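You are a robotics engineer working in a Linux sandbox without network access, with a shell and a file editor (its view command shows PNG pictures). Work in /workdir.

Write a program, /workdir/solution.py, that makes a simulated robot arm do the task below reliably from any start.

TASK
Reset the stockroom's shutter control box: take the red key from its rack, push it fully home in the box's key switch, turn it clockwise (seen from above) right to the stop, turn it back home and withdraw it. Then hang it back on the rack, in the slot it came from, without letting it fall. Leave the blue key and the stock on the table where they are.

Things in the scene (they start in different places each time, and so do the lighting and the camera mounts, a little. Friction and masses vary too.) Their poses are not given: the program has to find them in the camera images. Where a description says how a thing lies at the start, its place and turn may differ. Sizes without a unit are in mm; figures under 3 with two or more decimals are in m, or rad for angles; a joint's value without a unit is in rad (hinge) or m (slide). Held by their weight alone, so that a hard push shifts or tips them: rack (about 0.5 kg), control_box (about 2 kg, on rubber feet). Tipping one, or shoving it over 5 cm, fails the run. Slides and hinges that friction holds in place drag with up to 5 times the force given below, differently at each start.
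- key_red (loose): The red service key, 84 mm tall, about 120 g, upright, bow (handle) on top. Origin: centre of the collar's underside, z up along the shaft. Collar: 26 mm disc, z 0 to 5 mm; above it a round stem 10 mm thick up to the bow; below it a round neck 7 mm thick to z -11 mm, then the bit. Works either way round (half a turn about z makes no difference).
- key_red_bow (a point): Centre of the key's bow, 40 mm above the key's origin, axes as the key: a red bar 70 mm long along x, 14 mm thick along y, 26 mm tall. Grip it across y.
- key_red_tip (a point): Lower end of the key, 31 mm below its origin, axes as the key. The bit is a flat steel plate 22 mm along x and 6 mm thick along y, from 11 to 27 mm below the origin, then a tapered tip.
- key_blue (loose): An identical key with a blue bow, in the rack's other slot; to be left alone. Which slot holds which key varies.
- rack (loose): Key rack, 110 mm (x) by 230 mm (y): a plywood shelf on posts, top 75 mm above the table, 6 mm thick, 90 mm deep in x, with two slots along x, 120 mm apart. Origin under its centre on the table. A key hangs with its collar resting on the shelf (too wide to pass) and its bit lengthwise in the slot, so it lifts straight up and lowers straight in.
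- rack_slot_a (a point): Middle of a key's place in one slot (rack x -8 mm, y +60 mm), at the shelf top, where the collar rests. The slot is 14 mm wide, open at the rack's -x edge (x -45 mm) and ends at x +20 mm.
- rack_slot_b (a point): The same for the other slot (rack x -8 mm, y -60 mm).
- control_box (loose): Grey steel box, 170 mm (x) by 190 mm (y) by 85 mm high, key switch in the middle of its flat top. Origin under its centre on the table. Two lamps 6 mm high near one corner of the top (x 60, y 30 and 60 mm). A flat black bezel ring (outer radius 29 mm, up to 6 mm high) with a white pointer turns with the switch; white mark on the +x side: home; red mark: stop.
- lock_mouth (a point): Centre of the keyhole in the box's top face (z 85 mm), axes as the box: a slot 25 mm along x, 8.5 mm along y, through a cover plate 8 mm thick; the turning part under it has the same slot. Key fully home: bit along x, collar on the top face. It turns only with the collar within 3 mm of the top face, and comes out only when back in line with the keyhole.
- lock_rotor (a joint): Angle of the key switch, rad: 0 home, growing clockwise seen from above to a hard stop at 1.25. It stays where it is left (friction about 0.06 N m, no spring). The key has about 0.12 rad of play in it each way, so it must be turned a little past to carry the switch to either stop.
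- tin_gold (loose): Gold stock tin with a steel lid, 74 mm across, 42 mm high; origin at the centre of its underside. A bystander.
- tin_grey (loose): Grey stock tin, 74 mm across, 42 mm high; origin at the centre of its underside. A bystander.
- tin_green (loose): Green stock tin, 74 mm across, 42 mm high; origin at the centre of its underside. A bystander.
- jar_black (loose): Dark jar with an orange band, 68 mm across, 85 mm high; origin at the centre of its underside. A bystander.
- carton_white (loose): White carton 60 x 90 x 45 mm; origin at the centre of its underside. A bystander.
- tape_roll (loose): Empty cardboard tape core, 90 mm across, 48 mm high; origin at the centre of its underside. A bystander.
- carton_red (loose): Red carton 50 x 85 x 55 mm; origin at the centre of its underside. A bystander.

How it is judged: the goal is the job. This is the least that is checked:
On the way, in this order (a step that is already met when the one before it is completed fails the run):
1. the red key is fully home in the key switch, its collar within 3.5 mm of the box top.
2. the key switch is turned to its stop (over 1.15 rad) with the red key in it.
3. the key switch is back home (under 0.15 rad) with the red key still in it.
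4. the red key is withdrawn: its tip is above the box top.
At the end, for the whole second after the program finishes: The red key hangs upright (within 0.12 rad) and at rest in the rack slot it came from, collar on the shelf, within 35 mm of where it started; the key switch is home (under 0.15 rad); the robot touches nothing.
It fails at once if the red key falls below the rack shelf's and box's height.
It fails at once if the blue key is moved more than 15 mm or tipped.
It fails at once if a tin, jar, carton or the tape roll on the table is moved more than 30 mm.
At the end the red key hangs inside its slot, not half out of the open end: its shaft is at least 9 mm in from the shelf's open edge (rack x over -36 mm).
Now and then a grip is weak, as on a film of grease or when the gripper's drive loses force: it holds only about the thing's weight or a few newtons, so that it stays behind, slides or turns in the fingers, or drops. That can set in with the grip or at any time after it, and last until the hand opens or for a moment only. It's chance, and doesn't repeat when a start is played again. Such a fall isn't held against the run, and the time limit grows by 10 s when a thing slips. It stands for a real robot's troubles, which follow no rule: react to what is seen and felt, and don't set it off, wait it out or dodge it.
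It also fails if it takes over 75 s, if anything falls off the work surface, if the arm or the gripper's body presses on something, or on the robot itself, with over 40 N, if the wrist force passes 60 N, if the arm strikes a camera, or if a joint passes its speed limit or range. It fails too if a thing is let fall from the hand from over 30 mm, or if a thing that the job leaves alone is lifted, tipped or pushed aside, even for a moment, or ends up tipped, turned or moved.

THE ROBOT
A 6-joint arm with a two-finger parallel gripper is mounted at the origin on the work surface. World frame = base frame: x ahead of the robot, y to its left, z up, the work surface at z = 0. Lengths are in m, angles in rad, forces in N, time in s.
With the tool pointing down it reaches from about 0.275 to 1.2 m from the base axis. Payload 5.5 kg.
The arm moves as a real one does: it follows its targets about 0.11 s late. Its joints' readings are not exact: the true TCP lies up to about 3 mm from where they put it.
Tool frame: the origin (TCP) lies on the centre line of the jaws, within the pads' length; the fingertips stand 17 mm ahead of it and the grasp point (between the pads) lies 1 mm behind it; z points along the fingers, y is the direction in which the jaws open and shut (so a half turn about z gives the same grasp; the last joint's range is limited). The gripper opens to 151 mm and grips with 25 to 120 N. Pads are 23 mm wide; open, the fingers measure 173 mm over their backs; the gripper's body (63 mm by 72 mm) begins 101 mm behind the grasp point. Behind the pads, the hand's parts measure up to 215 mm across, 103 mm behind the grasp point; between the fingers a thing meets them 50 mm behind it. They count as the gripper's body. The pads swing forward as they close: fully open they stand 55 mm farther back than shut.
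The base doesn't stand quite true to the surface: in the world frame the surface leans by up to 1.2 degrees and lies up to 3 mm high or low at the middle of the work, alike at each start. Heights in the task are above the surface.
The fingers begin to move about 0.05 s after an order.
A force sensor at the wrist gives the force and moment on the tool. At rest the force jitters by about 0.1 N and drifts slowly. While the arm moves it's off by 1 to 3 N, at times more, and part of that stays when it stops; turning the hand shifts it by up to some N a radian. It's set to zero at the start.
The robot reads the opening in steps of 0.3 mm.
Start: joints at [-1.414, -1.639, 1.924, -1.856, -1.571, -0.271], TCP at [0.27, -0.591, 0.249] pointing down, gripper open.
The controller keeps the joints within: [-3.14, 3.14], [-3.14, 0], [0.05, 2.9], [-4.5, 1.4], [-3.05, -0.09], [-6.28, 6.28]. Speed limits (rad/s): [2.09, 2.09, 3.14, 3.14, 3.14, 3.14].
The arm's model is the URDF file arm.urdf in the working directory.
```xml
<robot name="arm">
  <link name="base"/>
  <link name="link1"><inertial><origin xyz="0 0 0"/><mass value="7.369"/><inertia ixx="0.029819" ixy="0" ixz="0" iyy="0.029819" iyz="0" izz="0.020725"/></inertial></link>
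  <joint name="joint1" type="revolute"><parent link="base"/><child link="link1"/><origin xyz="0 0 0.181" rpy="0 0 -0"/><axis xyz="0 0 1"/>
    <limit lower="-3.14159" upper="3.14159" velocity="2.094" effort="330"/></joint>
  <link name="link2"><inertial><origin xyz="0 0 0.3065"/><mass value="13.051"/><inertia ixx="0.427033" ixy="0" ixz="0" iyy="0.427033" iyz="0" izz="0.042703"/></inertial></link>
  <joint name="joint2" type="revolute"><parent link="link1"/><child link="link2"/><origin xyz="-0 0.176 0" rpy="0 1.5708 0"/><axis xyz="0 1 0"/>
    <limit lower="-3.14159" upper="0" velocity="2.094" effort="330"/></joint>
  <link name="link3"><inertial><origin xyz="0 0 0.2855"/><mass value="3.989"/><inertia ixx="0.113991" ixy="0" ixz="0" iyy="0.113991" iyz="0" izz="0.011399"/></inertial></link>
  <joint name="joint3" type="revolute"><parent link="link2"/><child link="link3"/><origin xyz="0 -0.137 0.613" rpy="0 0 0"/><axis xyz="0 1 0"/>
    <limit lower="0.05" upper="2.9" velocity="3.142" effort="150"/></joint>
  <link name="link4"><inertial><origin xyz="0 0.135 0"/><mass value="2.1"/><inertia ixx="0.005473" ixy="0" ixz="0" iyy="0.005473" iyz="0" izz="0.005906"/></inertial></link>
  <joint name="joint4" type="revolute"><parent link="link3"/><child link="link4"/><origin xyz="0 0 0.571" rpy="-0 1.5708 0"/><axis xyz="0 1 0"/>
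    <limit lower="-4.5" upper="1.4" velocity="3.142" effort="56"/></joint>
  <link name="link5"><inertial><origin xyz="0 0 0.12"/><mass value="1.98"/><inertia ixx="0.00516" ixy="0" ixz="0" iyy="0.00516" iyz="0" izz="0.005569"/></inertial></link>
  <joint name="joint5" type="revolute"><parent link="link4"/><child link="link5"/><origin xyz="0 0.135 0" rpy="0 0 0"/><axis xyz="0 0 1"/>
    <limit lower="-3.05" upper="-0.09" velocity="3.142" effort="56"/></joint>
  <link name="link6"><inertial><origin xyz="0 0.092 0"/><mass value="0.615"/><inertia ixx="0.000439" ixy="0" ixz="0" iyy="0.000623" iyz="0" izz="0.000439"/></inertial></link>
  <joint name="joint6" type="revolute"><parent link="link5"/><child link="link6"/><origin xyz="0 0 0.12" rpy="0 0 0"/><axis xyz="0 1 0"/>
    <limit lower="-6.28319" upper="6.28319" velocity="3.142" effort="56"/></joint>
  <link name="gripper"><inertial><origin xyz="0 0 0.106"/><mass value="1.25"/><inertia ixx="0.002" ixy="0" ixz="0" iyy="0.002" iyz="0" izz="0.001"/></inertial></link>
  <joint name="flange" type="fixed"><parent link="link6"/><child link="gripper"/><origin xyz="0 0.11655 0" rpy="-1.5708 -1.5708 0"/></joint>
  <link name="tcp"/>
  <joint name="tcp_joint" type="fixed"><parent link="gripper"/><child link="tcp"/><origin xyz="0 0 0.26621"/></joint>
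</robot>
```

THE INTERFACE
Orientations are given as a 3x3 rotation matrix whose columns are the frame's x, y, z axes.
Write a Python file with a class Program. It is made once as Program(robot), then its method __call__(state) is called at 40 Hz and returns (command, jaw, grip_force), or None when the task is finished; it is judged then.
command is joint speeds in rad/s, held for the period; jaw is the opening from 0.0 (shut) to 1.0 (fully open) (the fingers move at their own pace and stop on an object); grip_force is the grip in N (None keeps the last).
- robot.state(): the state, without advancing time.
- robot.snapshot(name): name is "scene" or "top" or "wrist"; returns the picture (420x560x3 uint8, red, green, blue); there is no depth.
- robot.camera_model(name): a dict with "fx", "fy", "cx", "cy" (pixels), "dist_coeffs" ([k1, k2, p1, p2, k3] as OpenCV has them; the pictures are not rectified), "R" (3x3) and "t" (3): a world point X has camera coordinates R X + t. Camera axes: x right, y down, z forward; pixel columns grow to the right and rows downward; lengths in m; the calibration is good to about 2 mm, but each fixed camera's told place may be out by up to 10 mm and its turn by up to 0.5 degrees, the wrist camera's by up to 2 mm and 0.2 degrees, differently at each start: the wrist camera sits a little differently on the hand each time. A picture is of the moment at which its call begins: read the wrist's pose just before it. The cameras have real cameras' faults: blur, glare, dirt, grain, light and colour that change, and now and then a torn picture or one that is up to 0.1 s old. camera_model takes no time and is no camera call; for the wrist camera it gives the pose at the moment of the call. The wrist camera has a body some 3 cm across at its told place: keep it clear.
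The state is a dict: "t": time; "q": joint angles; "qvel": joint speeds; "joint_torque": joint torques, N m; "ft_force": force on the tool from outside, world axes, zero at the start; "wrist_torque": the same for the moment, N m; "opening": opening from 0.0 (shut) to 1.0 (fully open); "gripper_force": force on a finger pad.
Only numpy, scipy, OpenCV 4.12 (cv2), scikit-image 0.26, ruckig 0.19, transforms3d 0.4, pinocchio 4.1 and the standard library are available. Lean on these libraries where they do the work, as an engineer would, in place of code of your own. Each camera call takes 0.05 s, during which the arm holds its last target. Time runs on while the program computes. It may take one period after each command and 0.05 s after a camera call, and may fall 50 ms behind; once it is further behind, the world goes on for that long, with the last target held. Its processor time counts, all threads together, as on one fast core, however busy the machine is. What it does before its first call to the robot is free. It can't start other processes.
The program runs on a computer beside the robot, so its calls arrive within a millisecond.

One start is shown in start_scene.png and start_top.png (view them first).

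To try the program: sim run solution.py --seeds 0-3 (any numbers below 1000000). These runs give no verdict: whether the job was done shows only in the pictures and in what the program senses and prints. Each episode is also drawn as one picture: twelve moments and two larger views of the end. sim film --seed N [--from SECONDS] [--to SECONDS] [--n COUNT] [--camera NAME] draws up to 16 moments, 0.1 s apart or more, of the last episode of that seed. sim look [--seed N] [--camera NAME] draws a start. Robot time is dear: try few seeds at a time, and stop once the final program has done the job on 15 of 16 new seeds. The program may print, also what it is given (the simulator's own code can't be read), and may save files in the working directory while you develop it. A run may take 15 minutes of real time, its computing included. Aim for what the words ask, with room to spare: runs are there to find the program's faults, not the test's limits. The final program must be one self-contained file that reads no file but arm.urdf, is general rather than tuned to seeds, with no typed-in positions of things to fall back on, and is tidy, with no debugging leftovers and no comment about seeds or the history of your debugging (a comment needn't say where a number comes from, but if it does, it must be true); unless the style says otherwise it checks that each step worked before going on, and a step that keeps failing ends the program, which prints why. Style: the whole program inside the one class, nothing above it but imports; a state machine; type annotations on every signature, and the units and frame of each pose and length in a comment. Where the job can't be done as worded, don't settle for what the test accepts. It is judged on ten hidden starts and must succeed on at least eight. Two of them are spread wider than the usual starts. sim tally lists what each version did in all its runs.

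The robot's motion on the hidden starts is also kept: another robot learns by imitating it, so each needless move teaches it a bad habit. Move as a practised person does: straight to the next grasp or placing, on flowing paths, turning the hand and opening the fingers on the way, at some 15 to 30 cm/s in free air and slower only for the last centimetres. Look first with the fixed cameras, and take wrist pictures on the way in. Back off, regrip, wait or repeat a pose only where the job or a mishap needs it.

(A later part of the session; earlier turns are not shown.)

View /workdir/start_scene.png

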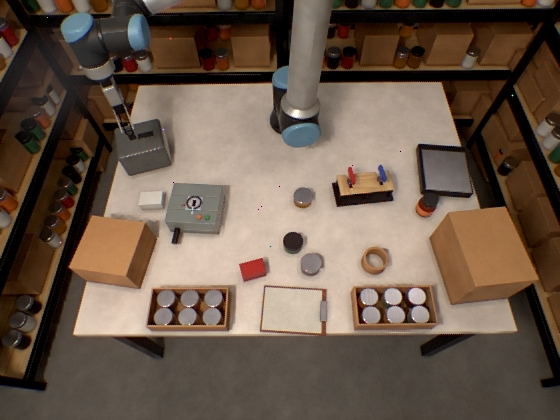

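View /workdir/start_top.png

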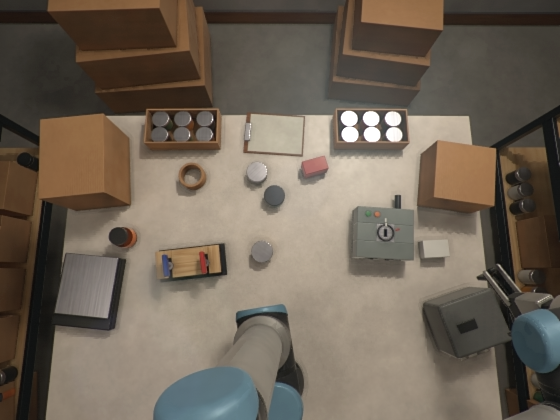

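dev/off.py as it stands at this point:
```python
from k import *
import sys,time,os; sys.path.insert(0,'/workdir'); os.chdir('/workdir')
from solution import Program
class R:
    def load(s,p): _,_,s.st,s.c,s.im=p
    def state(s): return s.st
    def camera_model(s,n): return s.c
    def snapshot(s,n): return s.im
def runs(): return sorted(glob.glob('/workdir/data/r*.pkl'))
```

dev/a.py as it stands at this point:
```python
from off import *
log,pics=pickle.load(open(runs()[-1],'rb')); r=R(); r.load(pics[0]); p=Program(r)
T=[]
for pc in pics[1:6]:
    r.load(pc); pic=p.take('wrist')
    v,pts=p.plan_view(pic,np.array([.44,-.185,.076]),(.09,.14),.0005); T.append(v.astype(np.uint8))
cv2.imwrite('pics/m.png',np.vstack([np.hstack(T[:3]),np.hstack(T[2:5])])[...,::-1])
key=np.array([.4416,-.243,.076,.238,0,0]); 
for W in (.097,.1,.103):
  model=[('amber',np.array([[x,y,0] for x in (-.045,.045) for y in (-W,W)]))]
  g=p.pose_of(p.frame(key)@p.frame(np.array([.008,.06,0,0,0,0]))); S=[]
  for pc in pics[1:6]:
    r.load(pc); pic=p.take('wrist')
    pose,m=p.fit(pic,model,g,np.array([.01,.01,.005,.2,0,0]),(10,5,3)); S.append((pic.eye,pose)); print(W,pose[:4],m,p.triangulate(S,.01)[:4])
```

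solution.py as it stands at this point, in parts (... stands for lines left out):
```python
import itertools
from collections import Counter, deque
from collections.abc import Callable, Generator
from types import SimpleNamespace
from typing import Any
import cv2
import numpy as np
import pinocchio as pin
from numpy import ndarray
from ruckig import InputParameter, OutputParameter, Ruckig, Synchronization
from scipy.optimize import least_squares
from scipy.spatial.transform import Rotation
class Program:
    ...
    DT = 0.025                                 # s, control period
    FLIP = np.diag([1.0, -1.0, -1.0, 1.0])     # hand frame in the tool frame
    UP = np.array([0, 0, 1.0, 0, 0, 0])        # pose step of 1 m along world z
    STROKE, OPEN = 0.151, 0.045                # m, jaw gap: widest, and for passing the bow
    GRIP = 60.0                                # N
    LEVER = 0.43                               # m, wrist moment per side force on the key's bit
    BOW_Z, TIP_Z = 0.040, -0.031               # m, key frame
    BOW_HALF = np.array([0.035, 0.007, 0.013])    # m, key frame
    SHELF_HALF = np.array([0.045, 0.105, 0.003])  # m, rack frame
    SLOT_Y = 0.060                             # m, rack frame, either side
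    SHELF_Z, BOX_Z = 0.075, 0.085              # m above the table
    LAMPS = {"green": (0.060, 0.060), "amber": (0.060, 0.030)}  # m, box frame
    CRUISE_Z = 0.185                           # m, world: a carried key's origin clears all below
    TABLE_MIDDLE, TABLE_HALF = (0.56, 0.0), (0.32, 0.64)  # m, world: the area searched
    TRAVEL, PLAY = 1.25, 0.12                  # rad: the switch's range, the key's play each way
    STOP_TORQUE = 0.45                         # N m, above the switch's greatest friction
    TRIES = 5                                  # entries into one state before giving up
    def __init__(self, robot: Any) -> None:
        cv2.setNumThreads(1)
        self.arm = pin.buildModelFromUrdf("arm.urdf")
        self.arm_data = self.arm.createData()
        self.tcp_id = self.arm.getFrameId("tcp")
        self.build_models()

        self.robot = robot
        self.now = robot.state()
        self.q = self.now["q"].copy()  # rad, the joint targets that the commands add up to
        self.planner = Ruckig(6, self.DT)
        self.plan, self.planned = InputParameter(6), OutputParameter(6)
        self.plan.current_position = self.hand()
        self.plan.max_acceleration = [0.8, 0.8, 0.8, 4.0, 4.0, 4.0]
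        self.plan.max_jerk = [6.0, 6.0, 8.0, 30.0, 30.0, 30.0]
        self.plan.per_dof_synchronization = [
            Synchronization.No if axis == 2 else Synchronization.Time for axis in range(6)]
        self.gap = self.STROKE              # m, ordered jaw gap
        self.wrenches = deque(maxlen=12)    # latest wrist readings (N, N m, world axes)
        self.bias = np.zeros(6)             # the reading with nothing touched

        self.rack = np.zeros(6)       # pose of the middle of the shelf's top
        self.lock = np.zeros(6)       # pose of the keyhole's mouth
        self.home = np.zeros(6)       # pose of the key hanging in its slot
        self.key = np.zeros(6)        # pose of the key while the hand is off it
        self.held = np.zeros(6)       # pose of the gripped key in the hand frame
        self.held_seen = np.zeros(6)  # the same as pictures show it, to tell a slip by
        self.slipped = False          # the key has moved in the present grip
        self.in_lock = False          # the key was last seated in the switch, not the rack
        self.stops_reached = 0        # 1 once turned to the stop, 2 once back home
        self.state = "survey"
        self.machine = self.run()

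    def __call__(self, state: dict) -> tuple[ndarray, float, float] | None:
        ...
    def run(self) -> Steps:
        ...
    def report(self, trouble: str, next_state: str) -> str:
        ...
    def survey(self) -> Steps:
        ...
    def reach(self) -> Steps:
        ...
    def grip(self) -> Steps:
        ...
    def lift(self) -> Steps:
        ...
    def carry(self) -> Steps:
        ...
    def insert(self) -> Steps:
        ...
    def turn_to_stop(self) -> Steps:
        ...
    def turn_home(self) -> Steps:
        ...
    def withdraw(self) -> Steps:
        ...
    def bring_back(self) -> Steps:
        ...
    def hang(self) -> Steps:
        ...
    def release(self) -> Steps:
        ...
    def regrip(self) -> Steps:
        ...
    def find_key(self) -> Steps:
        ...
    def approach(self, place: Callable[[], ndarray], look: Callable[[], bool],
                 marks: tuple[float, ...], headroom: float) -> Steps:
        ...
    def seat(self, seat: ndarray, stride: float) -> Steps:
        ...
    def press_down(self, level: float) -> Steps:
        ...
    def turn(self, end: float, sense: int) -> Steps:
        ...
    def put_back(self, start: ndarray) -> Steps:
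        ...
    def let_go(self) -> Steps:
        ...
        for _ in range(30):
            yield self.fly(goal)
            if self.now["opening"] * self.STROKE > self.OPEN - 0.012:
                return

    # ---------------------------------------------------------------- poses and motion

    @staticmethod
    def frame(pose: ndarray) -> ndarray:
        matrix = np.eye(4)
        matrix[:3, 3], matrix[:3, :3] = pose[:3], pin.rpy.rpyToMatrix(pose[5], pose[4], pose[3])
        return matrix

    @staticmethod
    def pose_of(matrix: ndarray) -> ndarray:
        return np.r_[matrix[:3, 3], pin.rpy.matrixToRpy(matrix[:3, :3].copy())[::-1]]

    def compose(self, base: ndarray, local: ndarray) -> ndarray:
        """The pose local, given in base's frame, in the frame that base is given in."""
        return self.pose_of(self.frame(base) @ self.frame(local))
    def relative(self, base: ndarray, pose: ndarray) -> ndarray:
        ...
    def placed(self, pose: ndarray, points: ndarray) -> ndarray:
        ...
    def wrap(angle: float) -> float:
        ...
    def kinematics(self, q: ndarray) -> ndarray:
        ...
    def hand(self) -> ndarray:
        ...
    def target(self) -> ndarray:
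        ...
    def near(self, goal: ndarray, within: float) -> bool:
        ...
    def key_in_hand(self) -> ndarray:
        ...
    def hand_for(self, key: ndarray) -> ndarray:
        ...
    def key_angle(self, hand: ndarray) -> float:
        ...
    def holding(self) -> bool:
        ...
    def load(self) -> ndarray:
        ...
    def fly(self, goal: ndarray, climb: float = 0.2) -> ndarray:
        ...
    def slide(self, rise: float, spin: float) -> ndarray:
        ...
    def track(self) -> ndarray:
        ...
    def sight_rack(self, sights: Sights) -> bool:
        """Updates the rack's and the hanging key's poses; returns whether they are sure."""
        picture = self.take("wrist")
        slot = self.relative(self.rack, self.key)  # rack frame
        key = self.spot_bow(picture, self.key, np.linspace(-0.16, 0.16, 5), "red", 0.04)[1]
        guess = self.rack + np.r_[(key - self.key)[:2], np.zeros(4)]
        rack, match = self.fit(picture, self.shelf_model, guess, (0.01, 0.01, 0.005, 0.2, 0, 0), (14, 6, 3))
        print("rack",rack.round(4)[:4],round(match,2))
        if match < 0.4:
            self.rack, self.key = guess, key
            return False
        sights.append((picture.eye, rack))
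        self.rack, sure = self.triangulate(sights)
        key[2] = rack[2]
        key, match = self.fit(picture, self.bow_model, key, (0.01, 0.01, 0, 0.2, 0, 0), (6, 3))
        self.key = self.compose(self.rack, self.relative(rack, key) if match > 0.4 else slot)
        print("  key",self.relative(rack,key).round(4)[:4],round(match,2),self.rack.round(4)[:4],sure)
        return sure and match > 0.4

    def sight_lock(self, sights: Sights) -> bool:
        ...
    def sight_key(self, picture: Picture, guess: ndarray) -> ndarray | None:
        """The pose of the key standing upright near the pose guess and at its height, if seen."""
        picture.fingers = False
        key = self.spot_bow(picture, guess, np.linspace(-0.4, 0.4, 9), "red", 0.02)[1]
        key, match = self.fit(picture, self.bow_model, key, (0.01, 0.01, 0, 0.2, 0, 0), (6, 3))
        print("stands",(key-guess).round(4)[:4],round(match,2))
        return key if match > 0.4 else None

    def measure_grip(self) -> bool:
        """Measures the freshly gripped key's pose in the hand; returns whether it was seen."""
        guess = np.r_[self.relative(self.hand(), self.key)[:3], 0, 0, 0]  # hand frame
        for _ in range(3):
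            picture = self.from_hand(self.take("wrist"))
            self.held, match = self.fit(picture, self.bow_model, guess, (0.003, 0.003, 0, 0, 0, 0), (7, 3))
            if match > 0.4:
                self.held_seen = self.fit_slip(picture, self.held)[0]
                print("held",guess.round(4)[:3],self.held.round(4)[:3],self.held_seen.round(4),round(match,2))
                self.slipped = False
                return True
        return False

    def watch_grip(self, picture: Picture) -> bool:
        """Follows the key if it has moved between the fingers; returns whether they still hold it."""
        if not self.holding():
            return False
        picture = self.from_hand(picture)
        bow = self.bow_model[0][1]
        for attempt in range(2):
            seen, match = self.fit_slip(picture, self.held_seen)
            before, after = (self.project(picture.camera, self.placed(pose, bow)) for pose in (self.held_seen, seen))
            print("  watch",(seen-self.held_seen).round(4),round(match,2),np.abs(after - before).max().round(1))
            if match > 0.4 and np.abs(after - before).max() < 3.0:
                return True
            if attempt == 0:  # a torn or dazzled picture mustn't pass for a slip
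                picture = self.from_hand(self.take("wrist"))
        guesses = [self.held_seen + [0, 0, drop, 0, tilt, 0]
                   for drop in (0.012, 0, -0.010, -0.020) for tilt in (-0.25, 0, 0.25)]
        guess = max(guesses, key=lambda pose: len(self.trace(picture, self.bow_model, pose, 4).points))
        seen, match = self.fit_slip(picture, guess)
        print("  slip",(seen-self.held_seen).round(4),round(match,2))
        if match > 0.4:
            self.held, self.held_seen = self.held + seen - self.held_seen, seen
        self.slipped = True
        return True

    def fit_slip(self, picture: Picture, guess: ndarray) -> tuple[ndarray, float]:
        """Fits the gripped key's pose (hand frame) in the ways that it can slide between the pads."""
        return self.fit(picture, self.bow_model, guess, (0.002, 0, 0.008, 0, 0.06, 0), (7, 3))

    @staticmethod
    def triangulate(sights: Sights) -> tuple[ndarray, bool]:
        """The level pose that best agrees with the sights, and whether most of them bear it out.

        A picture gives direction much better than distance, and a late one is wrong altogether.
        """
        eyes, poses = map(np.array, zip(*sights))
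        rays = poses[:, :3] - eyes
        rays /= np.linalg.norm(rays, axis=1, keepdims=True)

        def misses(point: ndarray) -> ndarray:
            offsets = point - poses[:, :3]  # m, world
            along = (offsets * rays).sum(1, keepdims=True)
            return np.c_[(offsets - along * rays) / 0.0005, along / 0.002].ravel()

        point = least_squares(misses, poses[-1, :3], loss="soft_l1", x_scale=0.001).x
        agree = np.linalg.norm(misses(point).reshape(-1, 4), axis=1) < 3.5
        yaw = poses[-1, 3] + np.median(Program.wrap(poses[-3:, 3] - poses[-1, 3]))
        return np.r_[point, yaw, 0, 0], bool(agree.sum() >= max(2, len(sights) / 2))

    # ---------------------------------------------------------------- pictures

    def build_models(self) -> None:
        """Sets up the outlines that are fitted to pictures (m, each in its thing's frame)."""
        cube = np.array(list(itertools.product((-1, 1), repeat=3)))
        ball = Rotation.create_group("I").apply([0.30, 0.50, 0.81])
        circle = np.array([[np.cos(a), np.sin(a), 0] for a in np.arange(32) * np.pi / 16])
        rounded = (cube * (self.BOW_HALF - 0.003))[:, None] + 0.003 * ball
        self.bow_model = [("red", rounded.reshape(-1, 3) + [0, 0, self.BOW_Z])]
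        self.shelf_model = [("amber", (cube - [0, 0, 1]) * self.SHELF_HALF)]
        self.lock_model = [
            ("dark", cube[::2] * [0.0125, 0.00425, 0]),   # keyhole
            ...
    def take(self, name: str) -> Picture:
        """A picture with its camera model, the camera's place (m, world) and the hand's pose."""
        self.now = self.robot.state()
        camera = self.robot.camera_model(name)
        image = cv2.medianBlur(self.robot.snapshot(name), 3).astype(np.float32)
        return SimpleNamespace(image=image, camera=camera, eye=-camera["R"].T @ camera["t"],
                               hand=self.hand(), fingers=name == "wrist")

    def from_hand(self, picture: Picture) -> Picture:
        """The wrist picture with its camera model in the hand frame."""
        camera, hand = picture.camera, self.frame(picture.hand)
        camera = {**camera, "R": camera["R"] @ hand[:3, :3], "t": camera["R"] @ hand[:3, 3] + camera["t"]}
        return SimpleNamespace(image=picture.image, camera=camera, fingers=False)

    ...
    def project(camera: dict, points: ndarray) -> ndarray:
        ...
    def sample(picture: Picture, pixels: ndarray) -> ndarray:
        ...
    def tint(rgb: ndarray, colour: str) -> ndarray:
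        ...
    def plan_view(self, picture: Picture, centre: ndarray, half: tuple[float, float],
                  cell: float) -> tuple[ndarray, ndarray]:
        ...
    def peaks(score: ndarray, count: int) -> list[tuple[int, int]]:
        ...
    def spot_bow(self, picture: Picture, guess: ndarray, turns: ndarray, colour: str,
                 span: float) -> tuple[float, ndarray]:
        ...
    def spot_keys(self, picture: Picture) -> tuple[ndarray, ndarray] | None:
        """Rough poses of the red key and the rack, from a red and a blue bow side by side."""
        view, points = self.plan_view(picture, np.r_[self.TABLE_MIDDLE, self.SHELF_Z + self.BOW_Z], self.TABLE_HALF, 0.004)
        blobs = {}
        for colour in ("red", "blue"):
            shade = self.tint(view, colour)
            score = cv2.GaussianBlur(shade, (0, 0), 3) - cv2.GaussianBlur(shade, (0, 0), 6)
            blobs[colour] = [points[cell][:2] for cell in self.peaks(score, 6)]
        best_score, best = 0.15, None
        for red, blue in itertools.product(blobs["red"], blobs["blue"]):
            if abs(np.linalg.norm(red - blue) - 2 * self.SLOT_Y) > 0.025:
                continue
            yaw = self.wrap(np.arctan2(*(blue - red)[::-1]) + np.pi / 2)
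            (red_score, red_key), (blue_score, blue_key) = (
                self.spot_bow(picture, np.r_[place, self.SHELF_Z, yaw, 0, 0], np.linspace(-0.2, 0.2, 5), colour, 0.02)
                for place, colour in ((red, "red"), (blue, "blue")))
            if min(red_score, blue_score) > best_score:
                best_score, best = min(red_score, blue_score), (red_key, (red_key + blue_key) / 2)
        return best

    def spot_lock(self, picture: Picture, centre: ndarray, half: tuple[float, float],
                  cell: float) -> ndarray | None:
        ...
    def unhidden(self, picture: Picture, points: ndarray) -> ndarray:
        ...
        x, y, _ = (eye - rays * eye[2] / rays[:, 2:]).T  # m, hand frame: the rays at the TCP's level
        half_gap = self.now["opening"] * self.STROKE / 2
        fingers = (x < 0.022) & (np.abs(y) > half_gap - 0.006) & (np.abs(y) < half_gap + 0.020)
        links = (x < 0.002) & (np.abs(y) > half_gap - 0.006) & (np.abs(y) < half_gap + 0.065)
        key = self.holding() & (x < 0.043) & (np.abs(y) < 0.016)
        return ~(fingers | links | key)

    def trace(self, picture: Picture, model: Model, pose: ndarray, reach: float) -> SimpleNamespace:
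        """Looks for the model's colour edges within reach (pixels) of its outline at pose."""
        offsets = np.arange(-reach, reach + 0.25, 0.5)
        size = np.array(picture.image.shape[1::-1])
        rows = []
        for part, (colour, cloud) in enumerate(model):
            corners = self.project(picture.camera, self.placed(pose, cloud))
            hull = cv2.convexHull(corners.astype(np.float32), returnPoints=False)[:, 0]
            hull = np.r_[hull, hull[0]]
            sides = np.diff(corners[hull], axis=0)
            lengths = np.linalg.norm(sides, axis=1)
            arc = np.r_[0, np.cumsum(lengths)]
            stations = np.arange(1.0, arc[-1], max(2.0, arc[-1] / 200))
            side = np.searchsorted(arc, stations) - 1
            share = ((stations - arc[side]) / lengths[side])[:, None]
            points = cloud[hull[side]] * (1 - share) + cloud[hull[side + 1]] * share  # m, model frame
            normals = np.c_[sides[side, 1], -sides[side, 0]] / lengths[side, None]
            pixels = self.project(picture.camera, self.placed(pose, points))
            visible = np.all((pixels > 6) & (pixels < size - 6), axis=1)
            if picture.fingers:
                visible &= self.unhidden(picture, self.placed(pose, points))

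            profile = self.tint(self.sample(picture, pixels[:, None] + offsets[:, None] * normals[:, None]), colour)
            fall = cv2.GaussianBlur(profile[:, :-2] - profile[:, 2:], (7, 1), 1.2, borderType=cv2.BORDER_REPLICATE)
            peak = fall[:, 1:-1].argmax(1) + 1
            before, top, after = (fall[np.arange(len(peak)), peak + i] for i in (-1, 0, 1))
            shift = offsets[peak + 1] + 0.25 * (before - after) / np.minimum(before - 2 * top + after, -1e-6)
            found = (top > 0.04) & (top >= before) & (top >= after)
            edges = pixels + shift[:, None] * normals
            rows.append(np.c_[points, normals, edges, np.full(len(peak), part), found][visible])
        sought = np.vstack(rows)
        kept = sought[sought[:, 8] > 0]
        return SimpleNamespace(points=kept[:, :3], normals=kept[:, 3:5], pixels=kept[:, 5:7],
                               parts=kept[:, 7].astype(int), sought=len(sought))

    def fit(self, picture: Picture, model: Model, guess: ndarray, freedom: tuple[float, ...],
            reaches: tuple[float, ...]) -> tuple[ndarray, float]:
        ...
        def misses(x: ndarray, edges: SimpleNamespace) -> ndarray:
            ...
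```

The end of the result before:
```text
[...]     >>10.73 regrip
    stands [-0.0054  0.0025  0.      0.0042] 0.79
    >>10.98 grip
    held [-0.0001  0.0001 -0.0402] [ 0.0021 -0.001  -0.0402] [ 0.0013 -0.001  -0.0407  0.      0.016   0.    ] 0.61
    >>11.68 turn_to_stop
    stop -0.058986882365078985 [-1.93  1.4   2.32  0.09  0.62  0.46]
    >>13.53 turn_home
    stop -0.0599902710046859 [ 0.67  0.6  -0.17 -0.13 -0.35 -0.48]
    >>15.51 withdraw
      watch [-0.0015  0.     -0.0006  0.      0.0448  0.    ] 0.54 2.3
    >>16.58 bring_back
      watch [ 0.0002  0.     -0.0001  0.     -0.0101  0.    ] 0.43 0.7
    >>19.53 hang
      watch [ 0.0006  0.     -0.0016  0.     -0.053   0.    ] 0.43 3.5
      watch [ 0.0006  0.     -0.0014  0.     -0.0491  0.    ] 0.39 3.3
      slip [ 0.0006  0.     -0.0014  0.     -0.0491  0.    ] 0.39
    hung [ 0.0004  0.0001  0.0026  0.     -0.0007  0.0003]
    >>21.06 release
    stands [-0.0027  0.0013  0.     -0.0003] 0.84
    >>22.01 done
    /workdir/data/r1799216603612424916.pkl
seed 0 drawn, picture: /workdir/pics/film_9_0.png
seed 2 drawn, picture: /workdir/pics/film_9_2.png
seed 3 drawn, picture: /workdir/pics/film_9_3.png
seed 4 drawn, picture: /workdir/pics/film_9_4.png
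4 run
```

```bash
cd /workdir/dev; cat > a.py <<'E'
from off import *
rows=[]
for f in runs()[1:]:
    log,pics=pickle.load(open(f,'rb')); r=R(); r.load(pics[0]); p=Program(r); T=[]
    for pc in [x for x in pics if x[0] in('grip','lift','carry','insert','withdraw','bring_back','hang')][:12]:
        T.append(cv2.resize(pc[4][165:300,300:352],None,fx=3,fy=3,interpolation=cv2.INTER_CUBIC))
    while len(T)<12: T.append(T[0]*0)
    rows.append(np.hstack(T))
cv2.imwrite('pics/m.png',np.vstack(rows)[...,::-1])
rows=[]
for f in runs()[1:]:
    log,pics=pickle.load(open(f,'rb')); r=R(); r.load(pics[0]); p=Program(r); T=[]
    p.key,p.rack=p.spot_keys(p.take('top')); S=[]
    for pc in [x for x in pics if x[0]=='reach']:
        r.load(pc); p.sight_rack(S); pic=p.take('wrist'); e=p.trace(pic,p.shelf_model,p.rack,4)
        u,v=p.project(pc[3],p.rack[:3]).astype(int); u=int(np.clip(u,120,440)); v=max(v,70)
        z=cv2.resize(pc[4][v-70:v+80,u-120:u+120],None,fx=2,fy=2,interpolation=cv2.INTER_CUBIC)
        for q in e.pixels: cv2.circle(z,tuple(((q-[u-120,v-70]+.5)*2).astype(int)),1,(0,200,255),-1)
        T.append(z)
    rows.append(np.hstack(T))
cv2.imwrite('pics/z.png',np.vstack(rows)[...,::-1])
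E
python a.py >/dev/null
```

View /workdir/pics/m.png

View /workdir/pics/z.png

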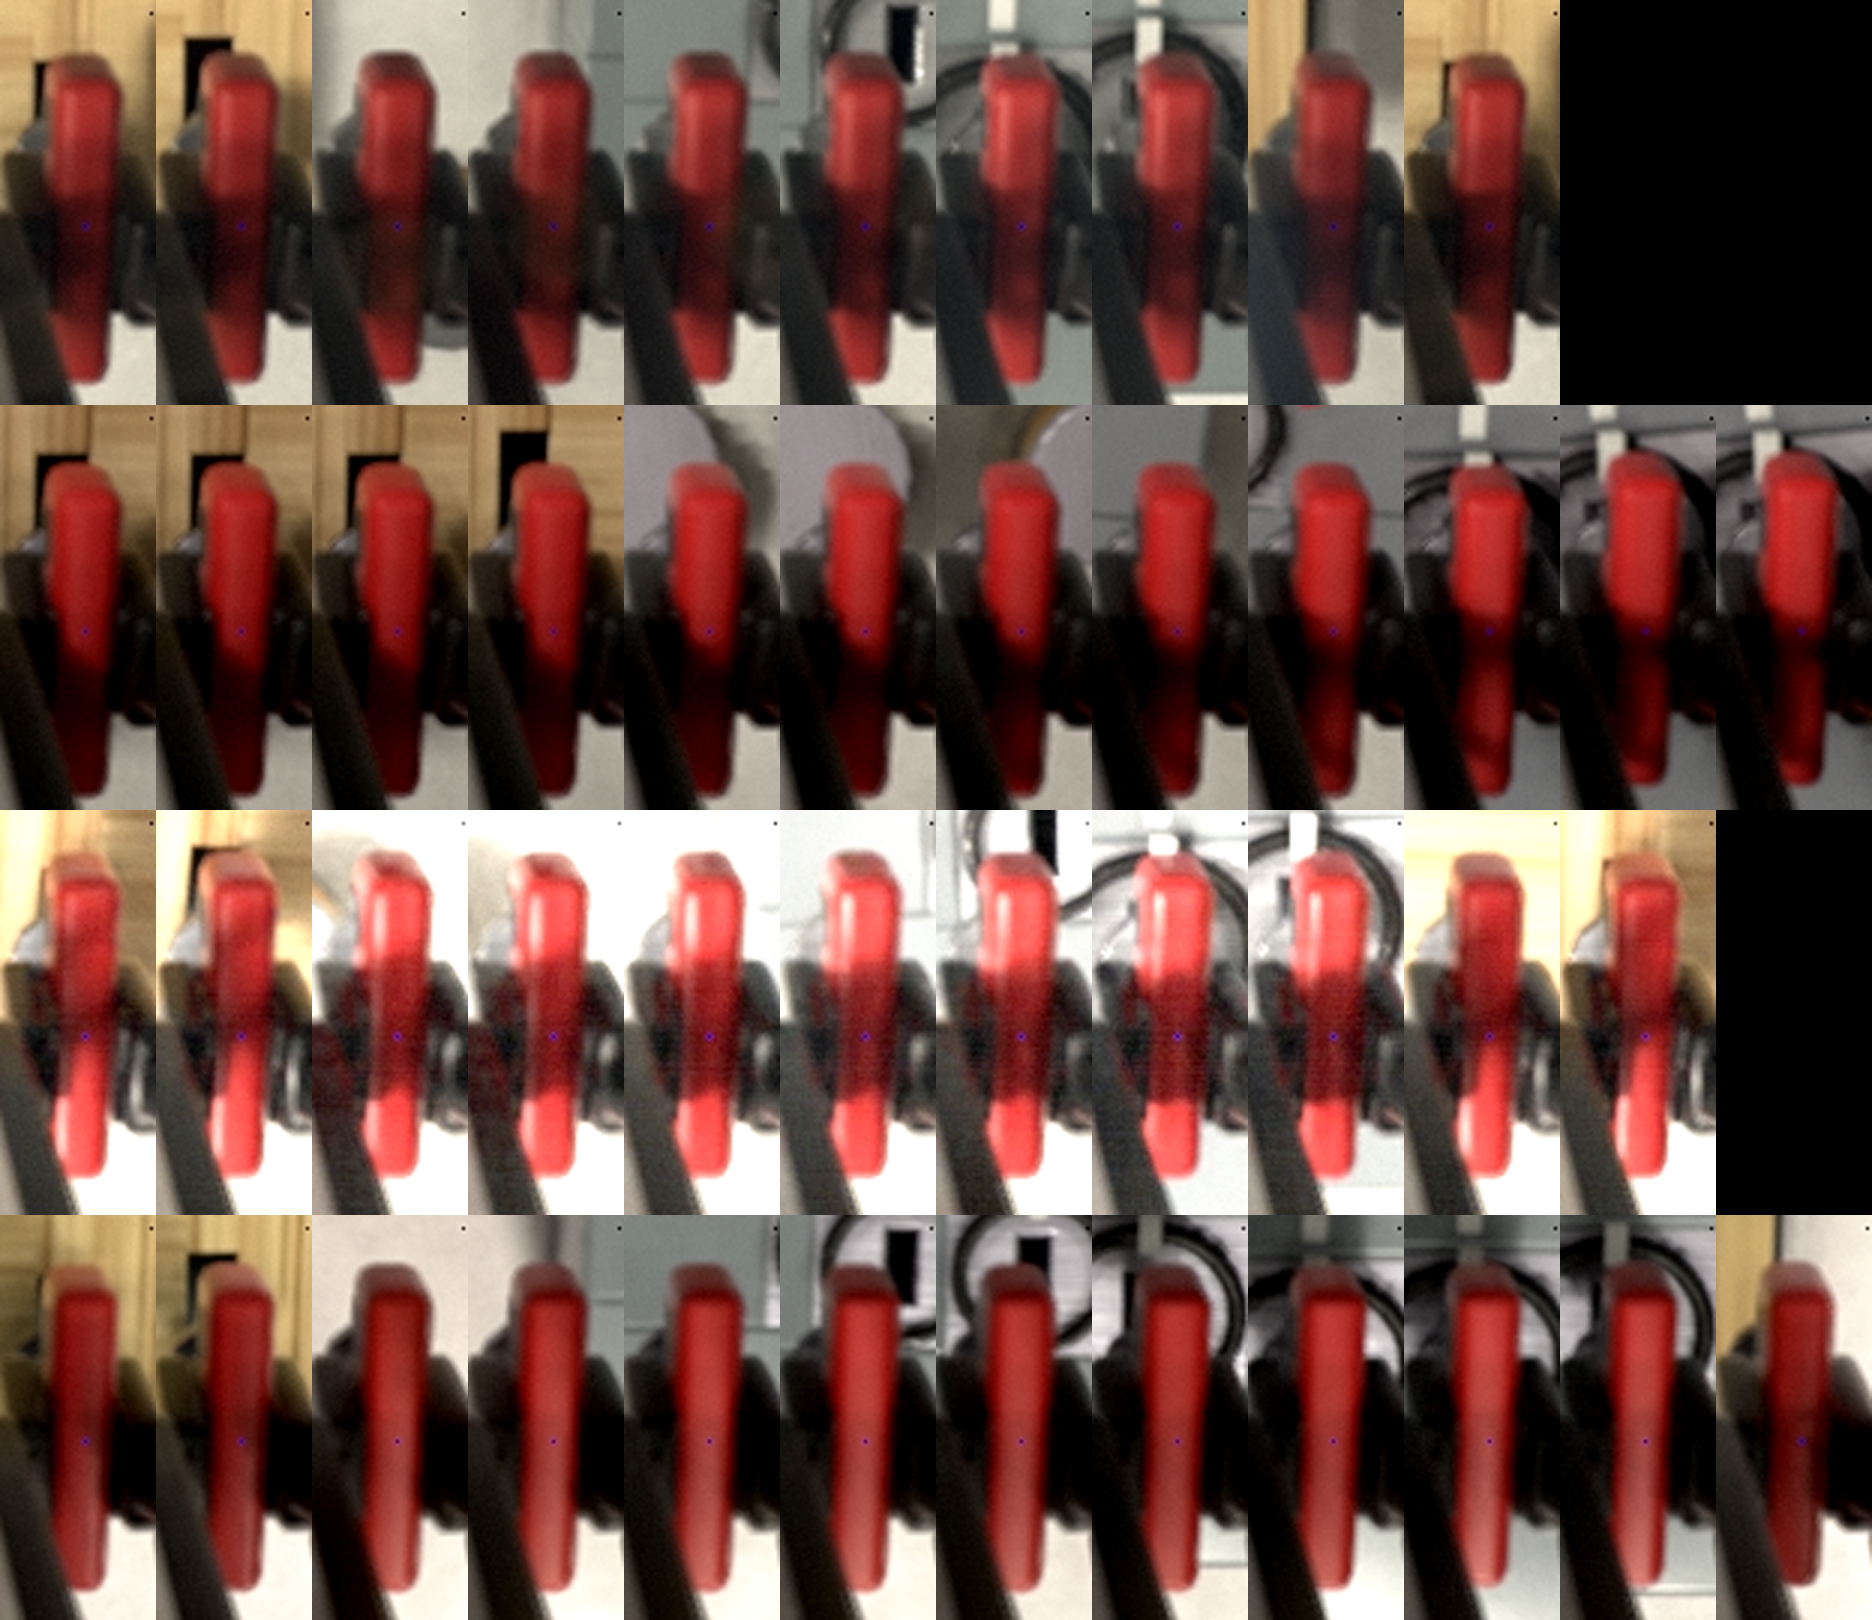

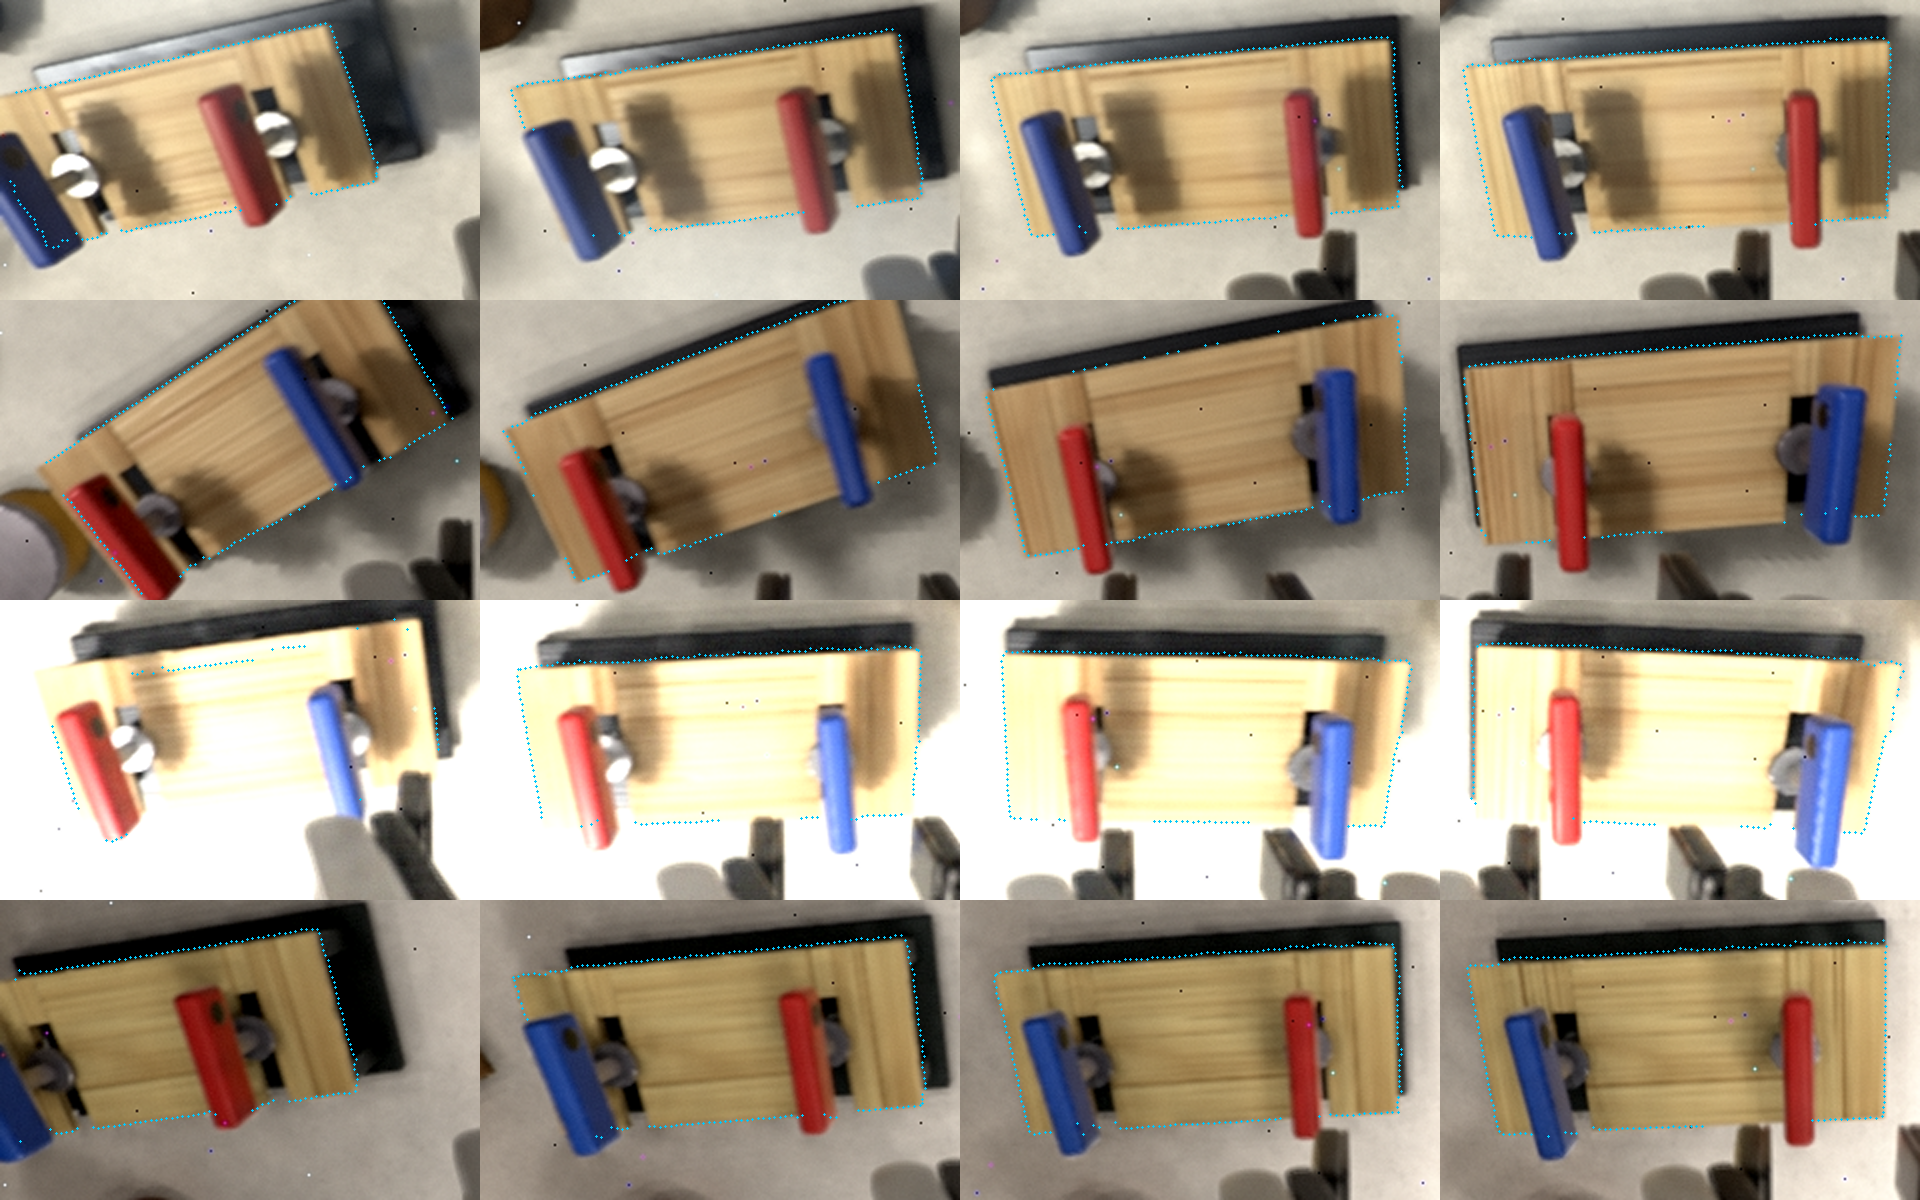

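```bash
cd /workdir; python - <<'E'
import re
s=open('solution.py').read()
a=s.index("            profile = self.tint(self.sample(picture, pixels[:, None]"); b=s.index("            rows.append(np.c_[points, normals")
s=s[:a]+'''            colours = self.sample(picture, pixels[:, None] + offsets[:, None] * normals[:, None])
            shade = self.tint(colours, colour)
            fall = cv2.GaussianBlur(shade[:, :-2] - shade[:, 2:], (7, 1), 1.2, borderType=cv2.BORDER_REPLICATE)
            peak = fall.argmax(1)
            found = (fall.max(1) > 0.04) & (peak > 0) & (peak < fall.shape[1] - 1)
            shift = np.interp(self.sharpen(colours, peak + 1), np.arange(len(offsets)), offsets)
            edges = pixels + shift[:, None] * normals
'''+s[b:]
s=s.replace('''    def trace(self''','''    @staticmethod
    def sharpen(colours: ndarray, rough: ndarray) -> ndarray:
        """Where each row of colours, sampled every half pixel, changes fastest near its index rough.

        A tint finds the right edge but shifts it toward the darker side; the raw colours don't.
        """
        change = (np.gradient(colours, axis=1) ** 2).sum(2) ** 1.5 + 1e-6
        index, place = np.arange(colours.shape[1]), rough.astype(float)
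        for _ in range(2):
            weight = change * np.clip(3.5 - np.abs(index - place[:, None]), 0, 1)
            place = weight @ index / weight.sum(1)
        return place

    def trace(self''')
a=s.index("    def measure_grip"); b=s.index("    @staticmethod\n    def triangulate")
s=s[:a]+'''    def measure_grip(self) -> bool:
        """Measures the freshly gripped key's pose in the hand; returns whether it was seen."""
        guess = np.r_[self.relative(self.hand(), self.key)[:3] * [1, 0, 1], 0, 0, 0]  # hand frame
        for _ in range(3):
            picture = self.take("wrist")
            ends = self.red_extent(picture, (-0.06, 0), (0.06, 0))
            sides = self.red_extent(picture, (0.023, -0.016), (0.023, 0.016))
            if ends is None or sides is None:
                continue
            error = ends - self.bow_ends(picture, guess)  # m, along hand x
            if np.abs(error).max() < 0.006:
                self.gripped = guess + [error.mean(), sides.mean(), 0, 0, 0, 0]
                self.held, self.gripped_ends, self.slipped = self.gripped, ends, False
                print("held",guess.round(4)[:3],error.round(4),sides.round(4),self.held.round(4)[:3])
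                return True
        return False

    def watch_grip(self, picture: Picture) -> bool:
        """Follows the key if it has moved between the fingers; returns whether they still hold it."""
        if not self.holding():
            return False
        middle = (-0.06, self.gripped[1]), (0.06, self.gripped[1])  # m, hand frame
        ends = self.red_extent(picture, *middle)
        print("  watch",None if ends is None else (ends-self.gripped_ends).round(4))
        if ends is None:
            return True
        if np.abs(ends - self.gripped_ends).max() < 0.002:
            self.held, self.slipped = self.gripped, False
            return True
        if not self.slipped:  # a torn picture or something red behind mustn't pass for a slip
            again = self.red_extent(self.take("wrist"), *middle)
            if again is None or np.abs(again - self.gripped_ends).max() < 0.002:
                return True
            ends = again

        def slid(slip: ndarray) -> ndarray:
            """The key's pose (hand frame) when risen by slip[0] (m), swung about the TCP by slip[1] (rad)."""
            return self.compose(np.array([0, 0, 0, 0, slip[1], 0]), self.gripped + slip[0] * self.UP)

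        wanted = self.bow_ends(picture, self.gripped) + ends - self.gripped_ends
        slip = least_squares(lambda slip: 1000 * (self.bow_ends(picture, slid(slip)) - wanted), np.zeros(2),
                             bounds=([-0.03, -0.5], [0.035, 0.5]), x_scale=(0.01, 0.1), max_nfev=12).x
        print("  slip",slip.round(4))
        self.held, self.slipped = slid(slip), True
        return True

    def red_extent(self, picture: Picture, start: tuple[float, float], end: tuple[float, float]) -> ndarray | None:
        """Where red begins and ends along a line just under the gripped bow's top, if it does.

        start and end are (x, y) and the result is the coordinate that differs: m, hand frame.
        """
        axis = int(start[1] != end[1])
        line = np.linspace(np.r_[start, self.LINE_Z], np.r_[end, self.LINE_Z], round((end[axis] - start[axis]) / 0.0003))
        strip = line + np.linspace(-0.002, 0.002, 7)[:, None, None] * np.eye(3)[1 - axis]
        colours = self.sample(picture, self.project(picture.camera, self.placed(picture.hand, strip))).mean(0)
        red = np.nonzero(np.convolve(self.tint(colours, "red"), np.ones(5) / 5, "same") > 0.4)[0]
        if len(red) < 20 or red[0] < 4 or red[-1] > len(line) - 5:
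            return None
        return np.interp(self.sharpen(np.stack([colours] * 2), red[[0, -1]]), np.arange(len(line)), line[:, axis])

    def bow_ends(self, picture: Picture, key: ndarray) -> ndarray:
        """What red_extent gives along x (m, hand frame) for the key at the pose key (hand frame)."""
        eye = self.relative(picture.hand, np.r_[picture.eye, 0, 0, 0])[:3]
        rays = self.placed(key, self.bow_model[0][1]) - eye
        x = eye[0] + rays[:, 0] * (self.LINE_Z - eye[2]) / rays[:, 2]
        return np.array([x.min(), x.max()])

'''+s[b:]
a=s.index("    def from_hand"); b=s.index("    @staticmethod\n    def project")
s=s[:a]+s[b:]
s=s.replace('''        self.held_seen = np.zeros(6)  # the same as pictures show it, to tell a slip by
''','''        self.gripped = np.zeros(6)    # the same when the fingers closed
        self.gripped_ends = np.zeros(2)  # m, hand x: where the bow's ends showed then
''')
s=s.replace('''    SHELF_HALF =''','''    LINE_Z = 0.010                             # m, hand frame: the gripped bow's outline is read here
    SHELF_HALF =''')
s=s.replace('''        rack, match = self.fit(picture, self.shelf_model, guess, (0.01, 0.01, 0.005, 0.2, 0, 0), (14, 6, 3))
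''','''        rack = self.fit(picture, self.shelf_model, guess, (0.01, 0.01, 0, 0.2, 0, 0), (16, 9))[0]
        rack, match = self.fit(picture, self.shelf_model, rack, (0.01, 0.01, 0.005, 0.2, 0, 0), (6, 3))
''')
s=s.replace('''                best_score, best = min(red_score, blue_score), (red_key, (red_key + blue_key) / 2)''','''                rack = (red_key + blue_key) / 2
                rack[3] = self.wrap(np.arctan2(*(blue_key - red_key)[1::-1]) + np.pi / 2)
                best_score, best = min(red_score, blue_score), (red_key, rack)''')
open('solution.py','w').write(s)
E
cat > dev/replay.py <<'E'
from off import *
for f in runs()[int(sys.argv[1]):]:
    log,pics=pickle.load(open(f,'rb')); r=R(); r.load(pics[0]); p=Program(r); print('==',f)
    pic=p.take('top'); p.key,p.rack=p.spot_keys(pic); p.lock=p.spot_lock(pic,np.r_[p.TABLE_MIDDLE,.085],p.TABLE_HALF,.003); S=[];L=[]; print(p.rack,p.key)
    seat=[l for l in log if l[0]=='insert'][-1][3]; hung=[l for l in log if l[0]=='hang'][-1][3]; g=0
    for pc in pics[1:]:
        r.load(pc); p.now=pc[2]
        if pc[0]=='reach': p.sight_rack(S)
        elif pc[0]=='regrip': break
        elif pc[0]=='grip':
            p.gap=0.;p.measure_grip(); g=p.hand()
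        elif pc[0]=='carry': p.sight_lock(L)
        else: p.watch_grip(p.take('wrist'))
    print('SEAT ERR',(p.compose(seat,p.gripped)-p.lock)[:3]*1e3,'rack',p.rack[:3],'lock',p.lock[:3])
E
cd dev; python replay.py 1
```

```text
== /workdir/data/r1799216603612073839.pkl
[ 0.589  0.211  0.075 -0.249  0.     0.   ] [ 0.574   0.152   0.075  -0.2049  0.      0.    ]
rack [ 0.5831  0.2071  0.0686 -0.254 ] 0.8
  key [-0.0055 -0.0586  0.     -0.005 ] 0.91 [ 0.5831  0.2071  0.0686 -0.254 ] False
rack [ 0.5827  0.2051  0.0705 -0.2554] 0.64
  key [-0.0055 -0.059   0.      0.0045] 0.34 [ 0.5829  0.2056  0.0701 -0.2547] True
rack [ 0.5826  0.2045  0.0721 -0.2514] 0.89
  key [-0.0065 -0.0594  0.     -0.0221] 0.78 [ 0.5828  0.2049  0.0712 -0.254 ] True
rack [ 0.5826  0.2044  0.0727 -0.2506] 0.91
  key [-0.0054 -0.0595  0.     -0.0061] 0.91 [ 0.5827  0.2047  0.0717 -0.2514] True
held [ 0.0015  0.     -0.0388] [-0.001  -0.0013] [-0.0074  0.0066] [ 0.0004 -0.0004 -0.0388]
  watch [0.0001 0.0002]
  watch [-0.      0.0006]
lock [ 0.5522 -0.1697  0.0849 -0.3261] 0.95 [ 0.5522 -0.1697  0.0849 -0.3261] False
  watch [-0.      0.0005]
lock [ 0.5527 -0.1694  0.0852 -0.3233] 0.96 [ 0.5525 -0.1695  0.0851 -0.3247] True
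  watch [-0.0001  0.0005]
lock [ 0.5532 -0.1693  0.0857 -0.3165] 0.93 [ 0.5527 -0.1694  0.0853 -0.3233] True
  watch [-0.      0.0005]
lock [ 0.5533 -0.1693  0.086  -0.3135] 0.9 [ 0.5529 -0.1693  0.0854 -0.3165] True
  watch [-0.0002 -0.    ]
  watch [-0.0001  0.0007]
  watch [-0.0001  0.0005]
  watch [ 0. -0.]
SEAT ERR [ 1.4771  0.3346 -0.7078] rack [0.5827 0.2047 0.0717] lock [ 0.5529 -0.1693  0.0854]
== /workdir/data/r1799216603612109766.pkl
[ 0.433 -0.172  0.075  0.05   0.     0.   ] [ 0.43   -0.112   0.075  -0.0333  0.      0.    ]
rack [ 0.4379 -0.1693  0.0752  0.0428] 0.32
rack [ 0.4382 -0.1668  0.0801  0.0437] 0.86
  key [-0.0104  0.0589  0.     -0.0067] 0.74 [ 0.4382 -0.1668  0.0801  0.0437] False
rack [ 0.4367 -0.1681  0.072   0.0426] 0.53
  key [-0.0114  0.0617  0.     -0.0158] 0.72 [ 0.438  -0.1671  0.0792  0.0432] False
rack [ 0.4376 -0.1666  0.0776  0.041 ] 0.75
  key [-0.0098  0.0598  0.     -0.0042] 0.91 [ 0.4378 -0.1668  0.0778  0.0426] True
held [ 0.0008  0.     -0.0337] [0.0012 0.001 ] [-0.0076  0.0074] [ 0.0019 -0.0001 -0.0337]
held [ 0.0007  0.     -0.0339] [0.0014 0.0013] [-0.0076  0.0075] [ 0.002  -0.     -0.0339]
held [ 0.0006  0.     -0.0339] [0.0014 0.0014] [-0.0077  0.0073] [ 0.002  -0.0002 -0.0339]
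  watch [ 0.0001 -0.0017]
  watch [-0.0001 -0.0013]
lock [ 0.5036  0.2007  0.0894 -0.2326] 0.75 [ 0.5036  0.2007  0.0894 -0.2326] False
  watch [-0.0003 -0.0014]
lock [ 0.5036  0.2002  0.0908 -0.2298] 0.73 [ 0.5036  0.2005  0.0901 -0.2312] True
  watch [-0.0003 -0.0007]
lock [ 0.5036  0.2018  0.0892 -0.2333] 0.8 [ 0.5036  0.2011  0.0894 -0.2326] True
  watch [-0.0002 -0.0014]
lock [ 0.5035  0.2031  0.0874 -0.2377] 0.85 [ 0.5034  0.2018  0.0882 -0.2333] True
  watch [-0.0002  0.0147]
  slip [-0.0065  0.0357]
lock [ 0.5032  0.2037  0.0857 -0.2387] 0.92 [ 0.5032  0.2026  0.0867 -0.2377] True
  watch [-0.0005 -0.0019]
SEAT ERR [2.234  1.0386 0.568 ] rack [ 0.4378 -0.1668  0.0778] lock [0.5032 0.2026 0.0867]
== /workdir/data/r1799216603612174304.pkl
[ 0.499   0.154   0.075  -0.3897  0.      0.    ] [ 0.522   0.21    0.075  -0.1743  0.      0.    ]
rack [ 0.4987  0.144   0.0797 -0.2952] 0.63
  key [-0.0043  0.0616  0.      0.0619] 0.29 [ 0.4987  0.144   0.0797 -0.2952] False
rack [ 0.4979  0.1459  0.0767 -0.2968] 0.78
  key [-0.0045  0.0618  0.      0.0641] 0.53 [ 0.4982  0.1453  0.0773 -0.296 ] True
rack [ 0.4979  0.1469  0.077  -0.2985] 0.92
  key [-0.006   0.0612  0.      0.0742] 0.84 [ 0.498   0.1459  0.0765 -0.2968] True
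rack [ 0.4986  0.1476  0.0783 -0.2972] 0.74
  key [-0.0073  0.0603  0.      0.0622] 0.86 [ 0.4979  0.1463  0.0761 -0.2972] True
held [ 0.0003  0.     -0.0382] [0.0048 0.0024] [-0.0069  0.006 ] [ 0.0039 -0.0004 -0.0382]
  watch [ 0.0001 -0.0002]
  watch [ 0. -0.]
lock [ 0.6213 -0.2838  0.0855  0.1471] 0.9 [ 0.6213 -0.2838  0.0855  0.1471] False
  watch [ 0.0001 -0.0003]
lock [ 0.6213 -0.2835  0.0856  0.1504] 0.95 [ 0.6213 -0.2836  0.0855  0.1487] True
  watch [0. 0.]
lock [ 0.6214 -0.2837  0.0856  0.1542] 0.92 [ 0.6213 -0.2837  0.0855  0.1504] True
  watch [-0.      0.0001]
lock [ 0.6217 -0.2835  0.0865  0.1579] 0.93 [ 0.6214 -0.2836  0.0856  0.1542] True
  watch [-0. -0.]
lock [ 0.6219 -0.2833  0.0874  0.1615] 0.89 [ 0.6215 -0.2835  0.0859  0.1579] True
  watch [-0.0002 -0.0002]
  watch [-0.0004  0.0006]
  watch [ 0.     -0.0002]
  watch [0.0001 0.    ]
SEAT ERR [1.3792 0.5798 4.3768] rack [0.4979 0.1463 0.0761] lock [ 0.6215 -0.2835  0.0859]
== /workdir/data/r1799216603612424916.pkl
[ 0.564  0.329  0.075 -0.233  0.     0.   ] [ 0.55    0.27    0.075  -0.1651  0.      0.    ]
rack [ 0.575   0.3247  0.0742 -0.2564] 0.85
  key [-0.0049 -0.0576  0.     -0.024 ] 0.88 [ 0.575   0.3247  0.0742 -0.2564] False
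rack [ 0.5746  0.3263  0.0707 -0.2561] 0.56
  key [-0.0047 -0.0577  0.     -0.02  ] 0.88 [ 0.5749  0.3253  0.073  -0.2563] True
rack [ 0.5745  0.3262  0.0709 -0.2559] 0.8
  key [-0.0078 -0.0577  0.     -0.0117] 0.8 [ 0.5748  0.3258  0.0722 -0.2561] True
rack [ 0.5744  0.3265  0.0699 -0.2563] 0.74
  key [-0.0067 -0.0579  0.     -0.0086] 0.86 [ 0.5747  0.3261  0.0716 -0.2561] True
held [-0.0004  0.     -0.0392] [0.003 0.001] [-0.0066  0.007 ] [ 0.0016  0.0002 -0.0392]
  watch [0.0001 0.0005]
  watch None
lock [ 0.5029 -0.3002  0.0796 -0.229 ] 0.76 [ 0.5029 -0.3002  0.0796 -0.229 ] False
  watch [-0.0003  0.0005]
lock [ 0.5025 -0.2999  0.0779 -0.2296] 0.81 [ 0.5029 -0.2999  0.0793 -0.2293] True
  watch None
lock [ 0.5033 -0.2978  0.0818 -0.2315] 0.81 [ 0.5033 -0.2988  0.0809 -0.2296] True
  watch None
lock [ 0.5031 -0.2972  0.0819 -0.232 ] 0.84 [ 0.5034 -0.2981  0.0819 -0.2315] True
  watch None
lock [ 0.5031 -0.2971  0.0811 -0.2315] 0.82 [ 0.5034 -0.2978  0.0821 -0.2315] True
  watch None
  watch None
SEAT ERR [1.108  1.4683 4.9395] rack [0.5747 0.3261 0.0716] lock [ 0.5034 -0.2978  0.0821]
```

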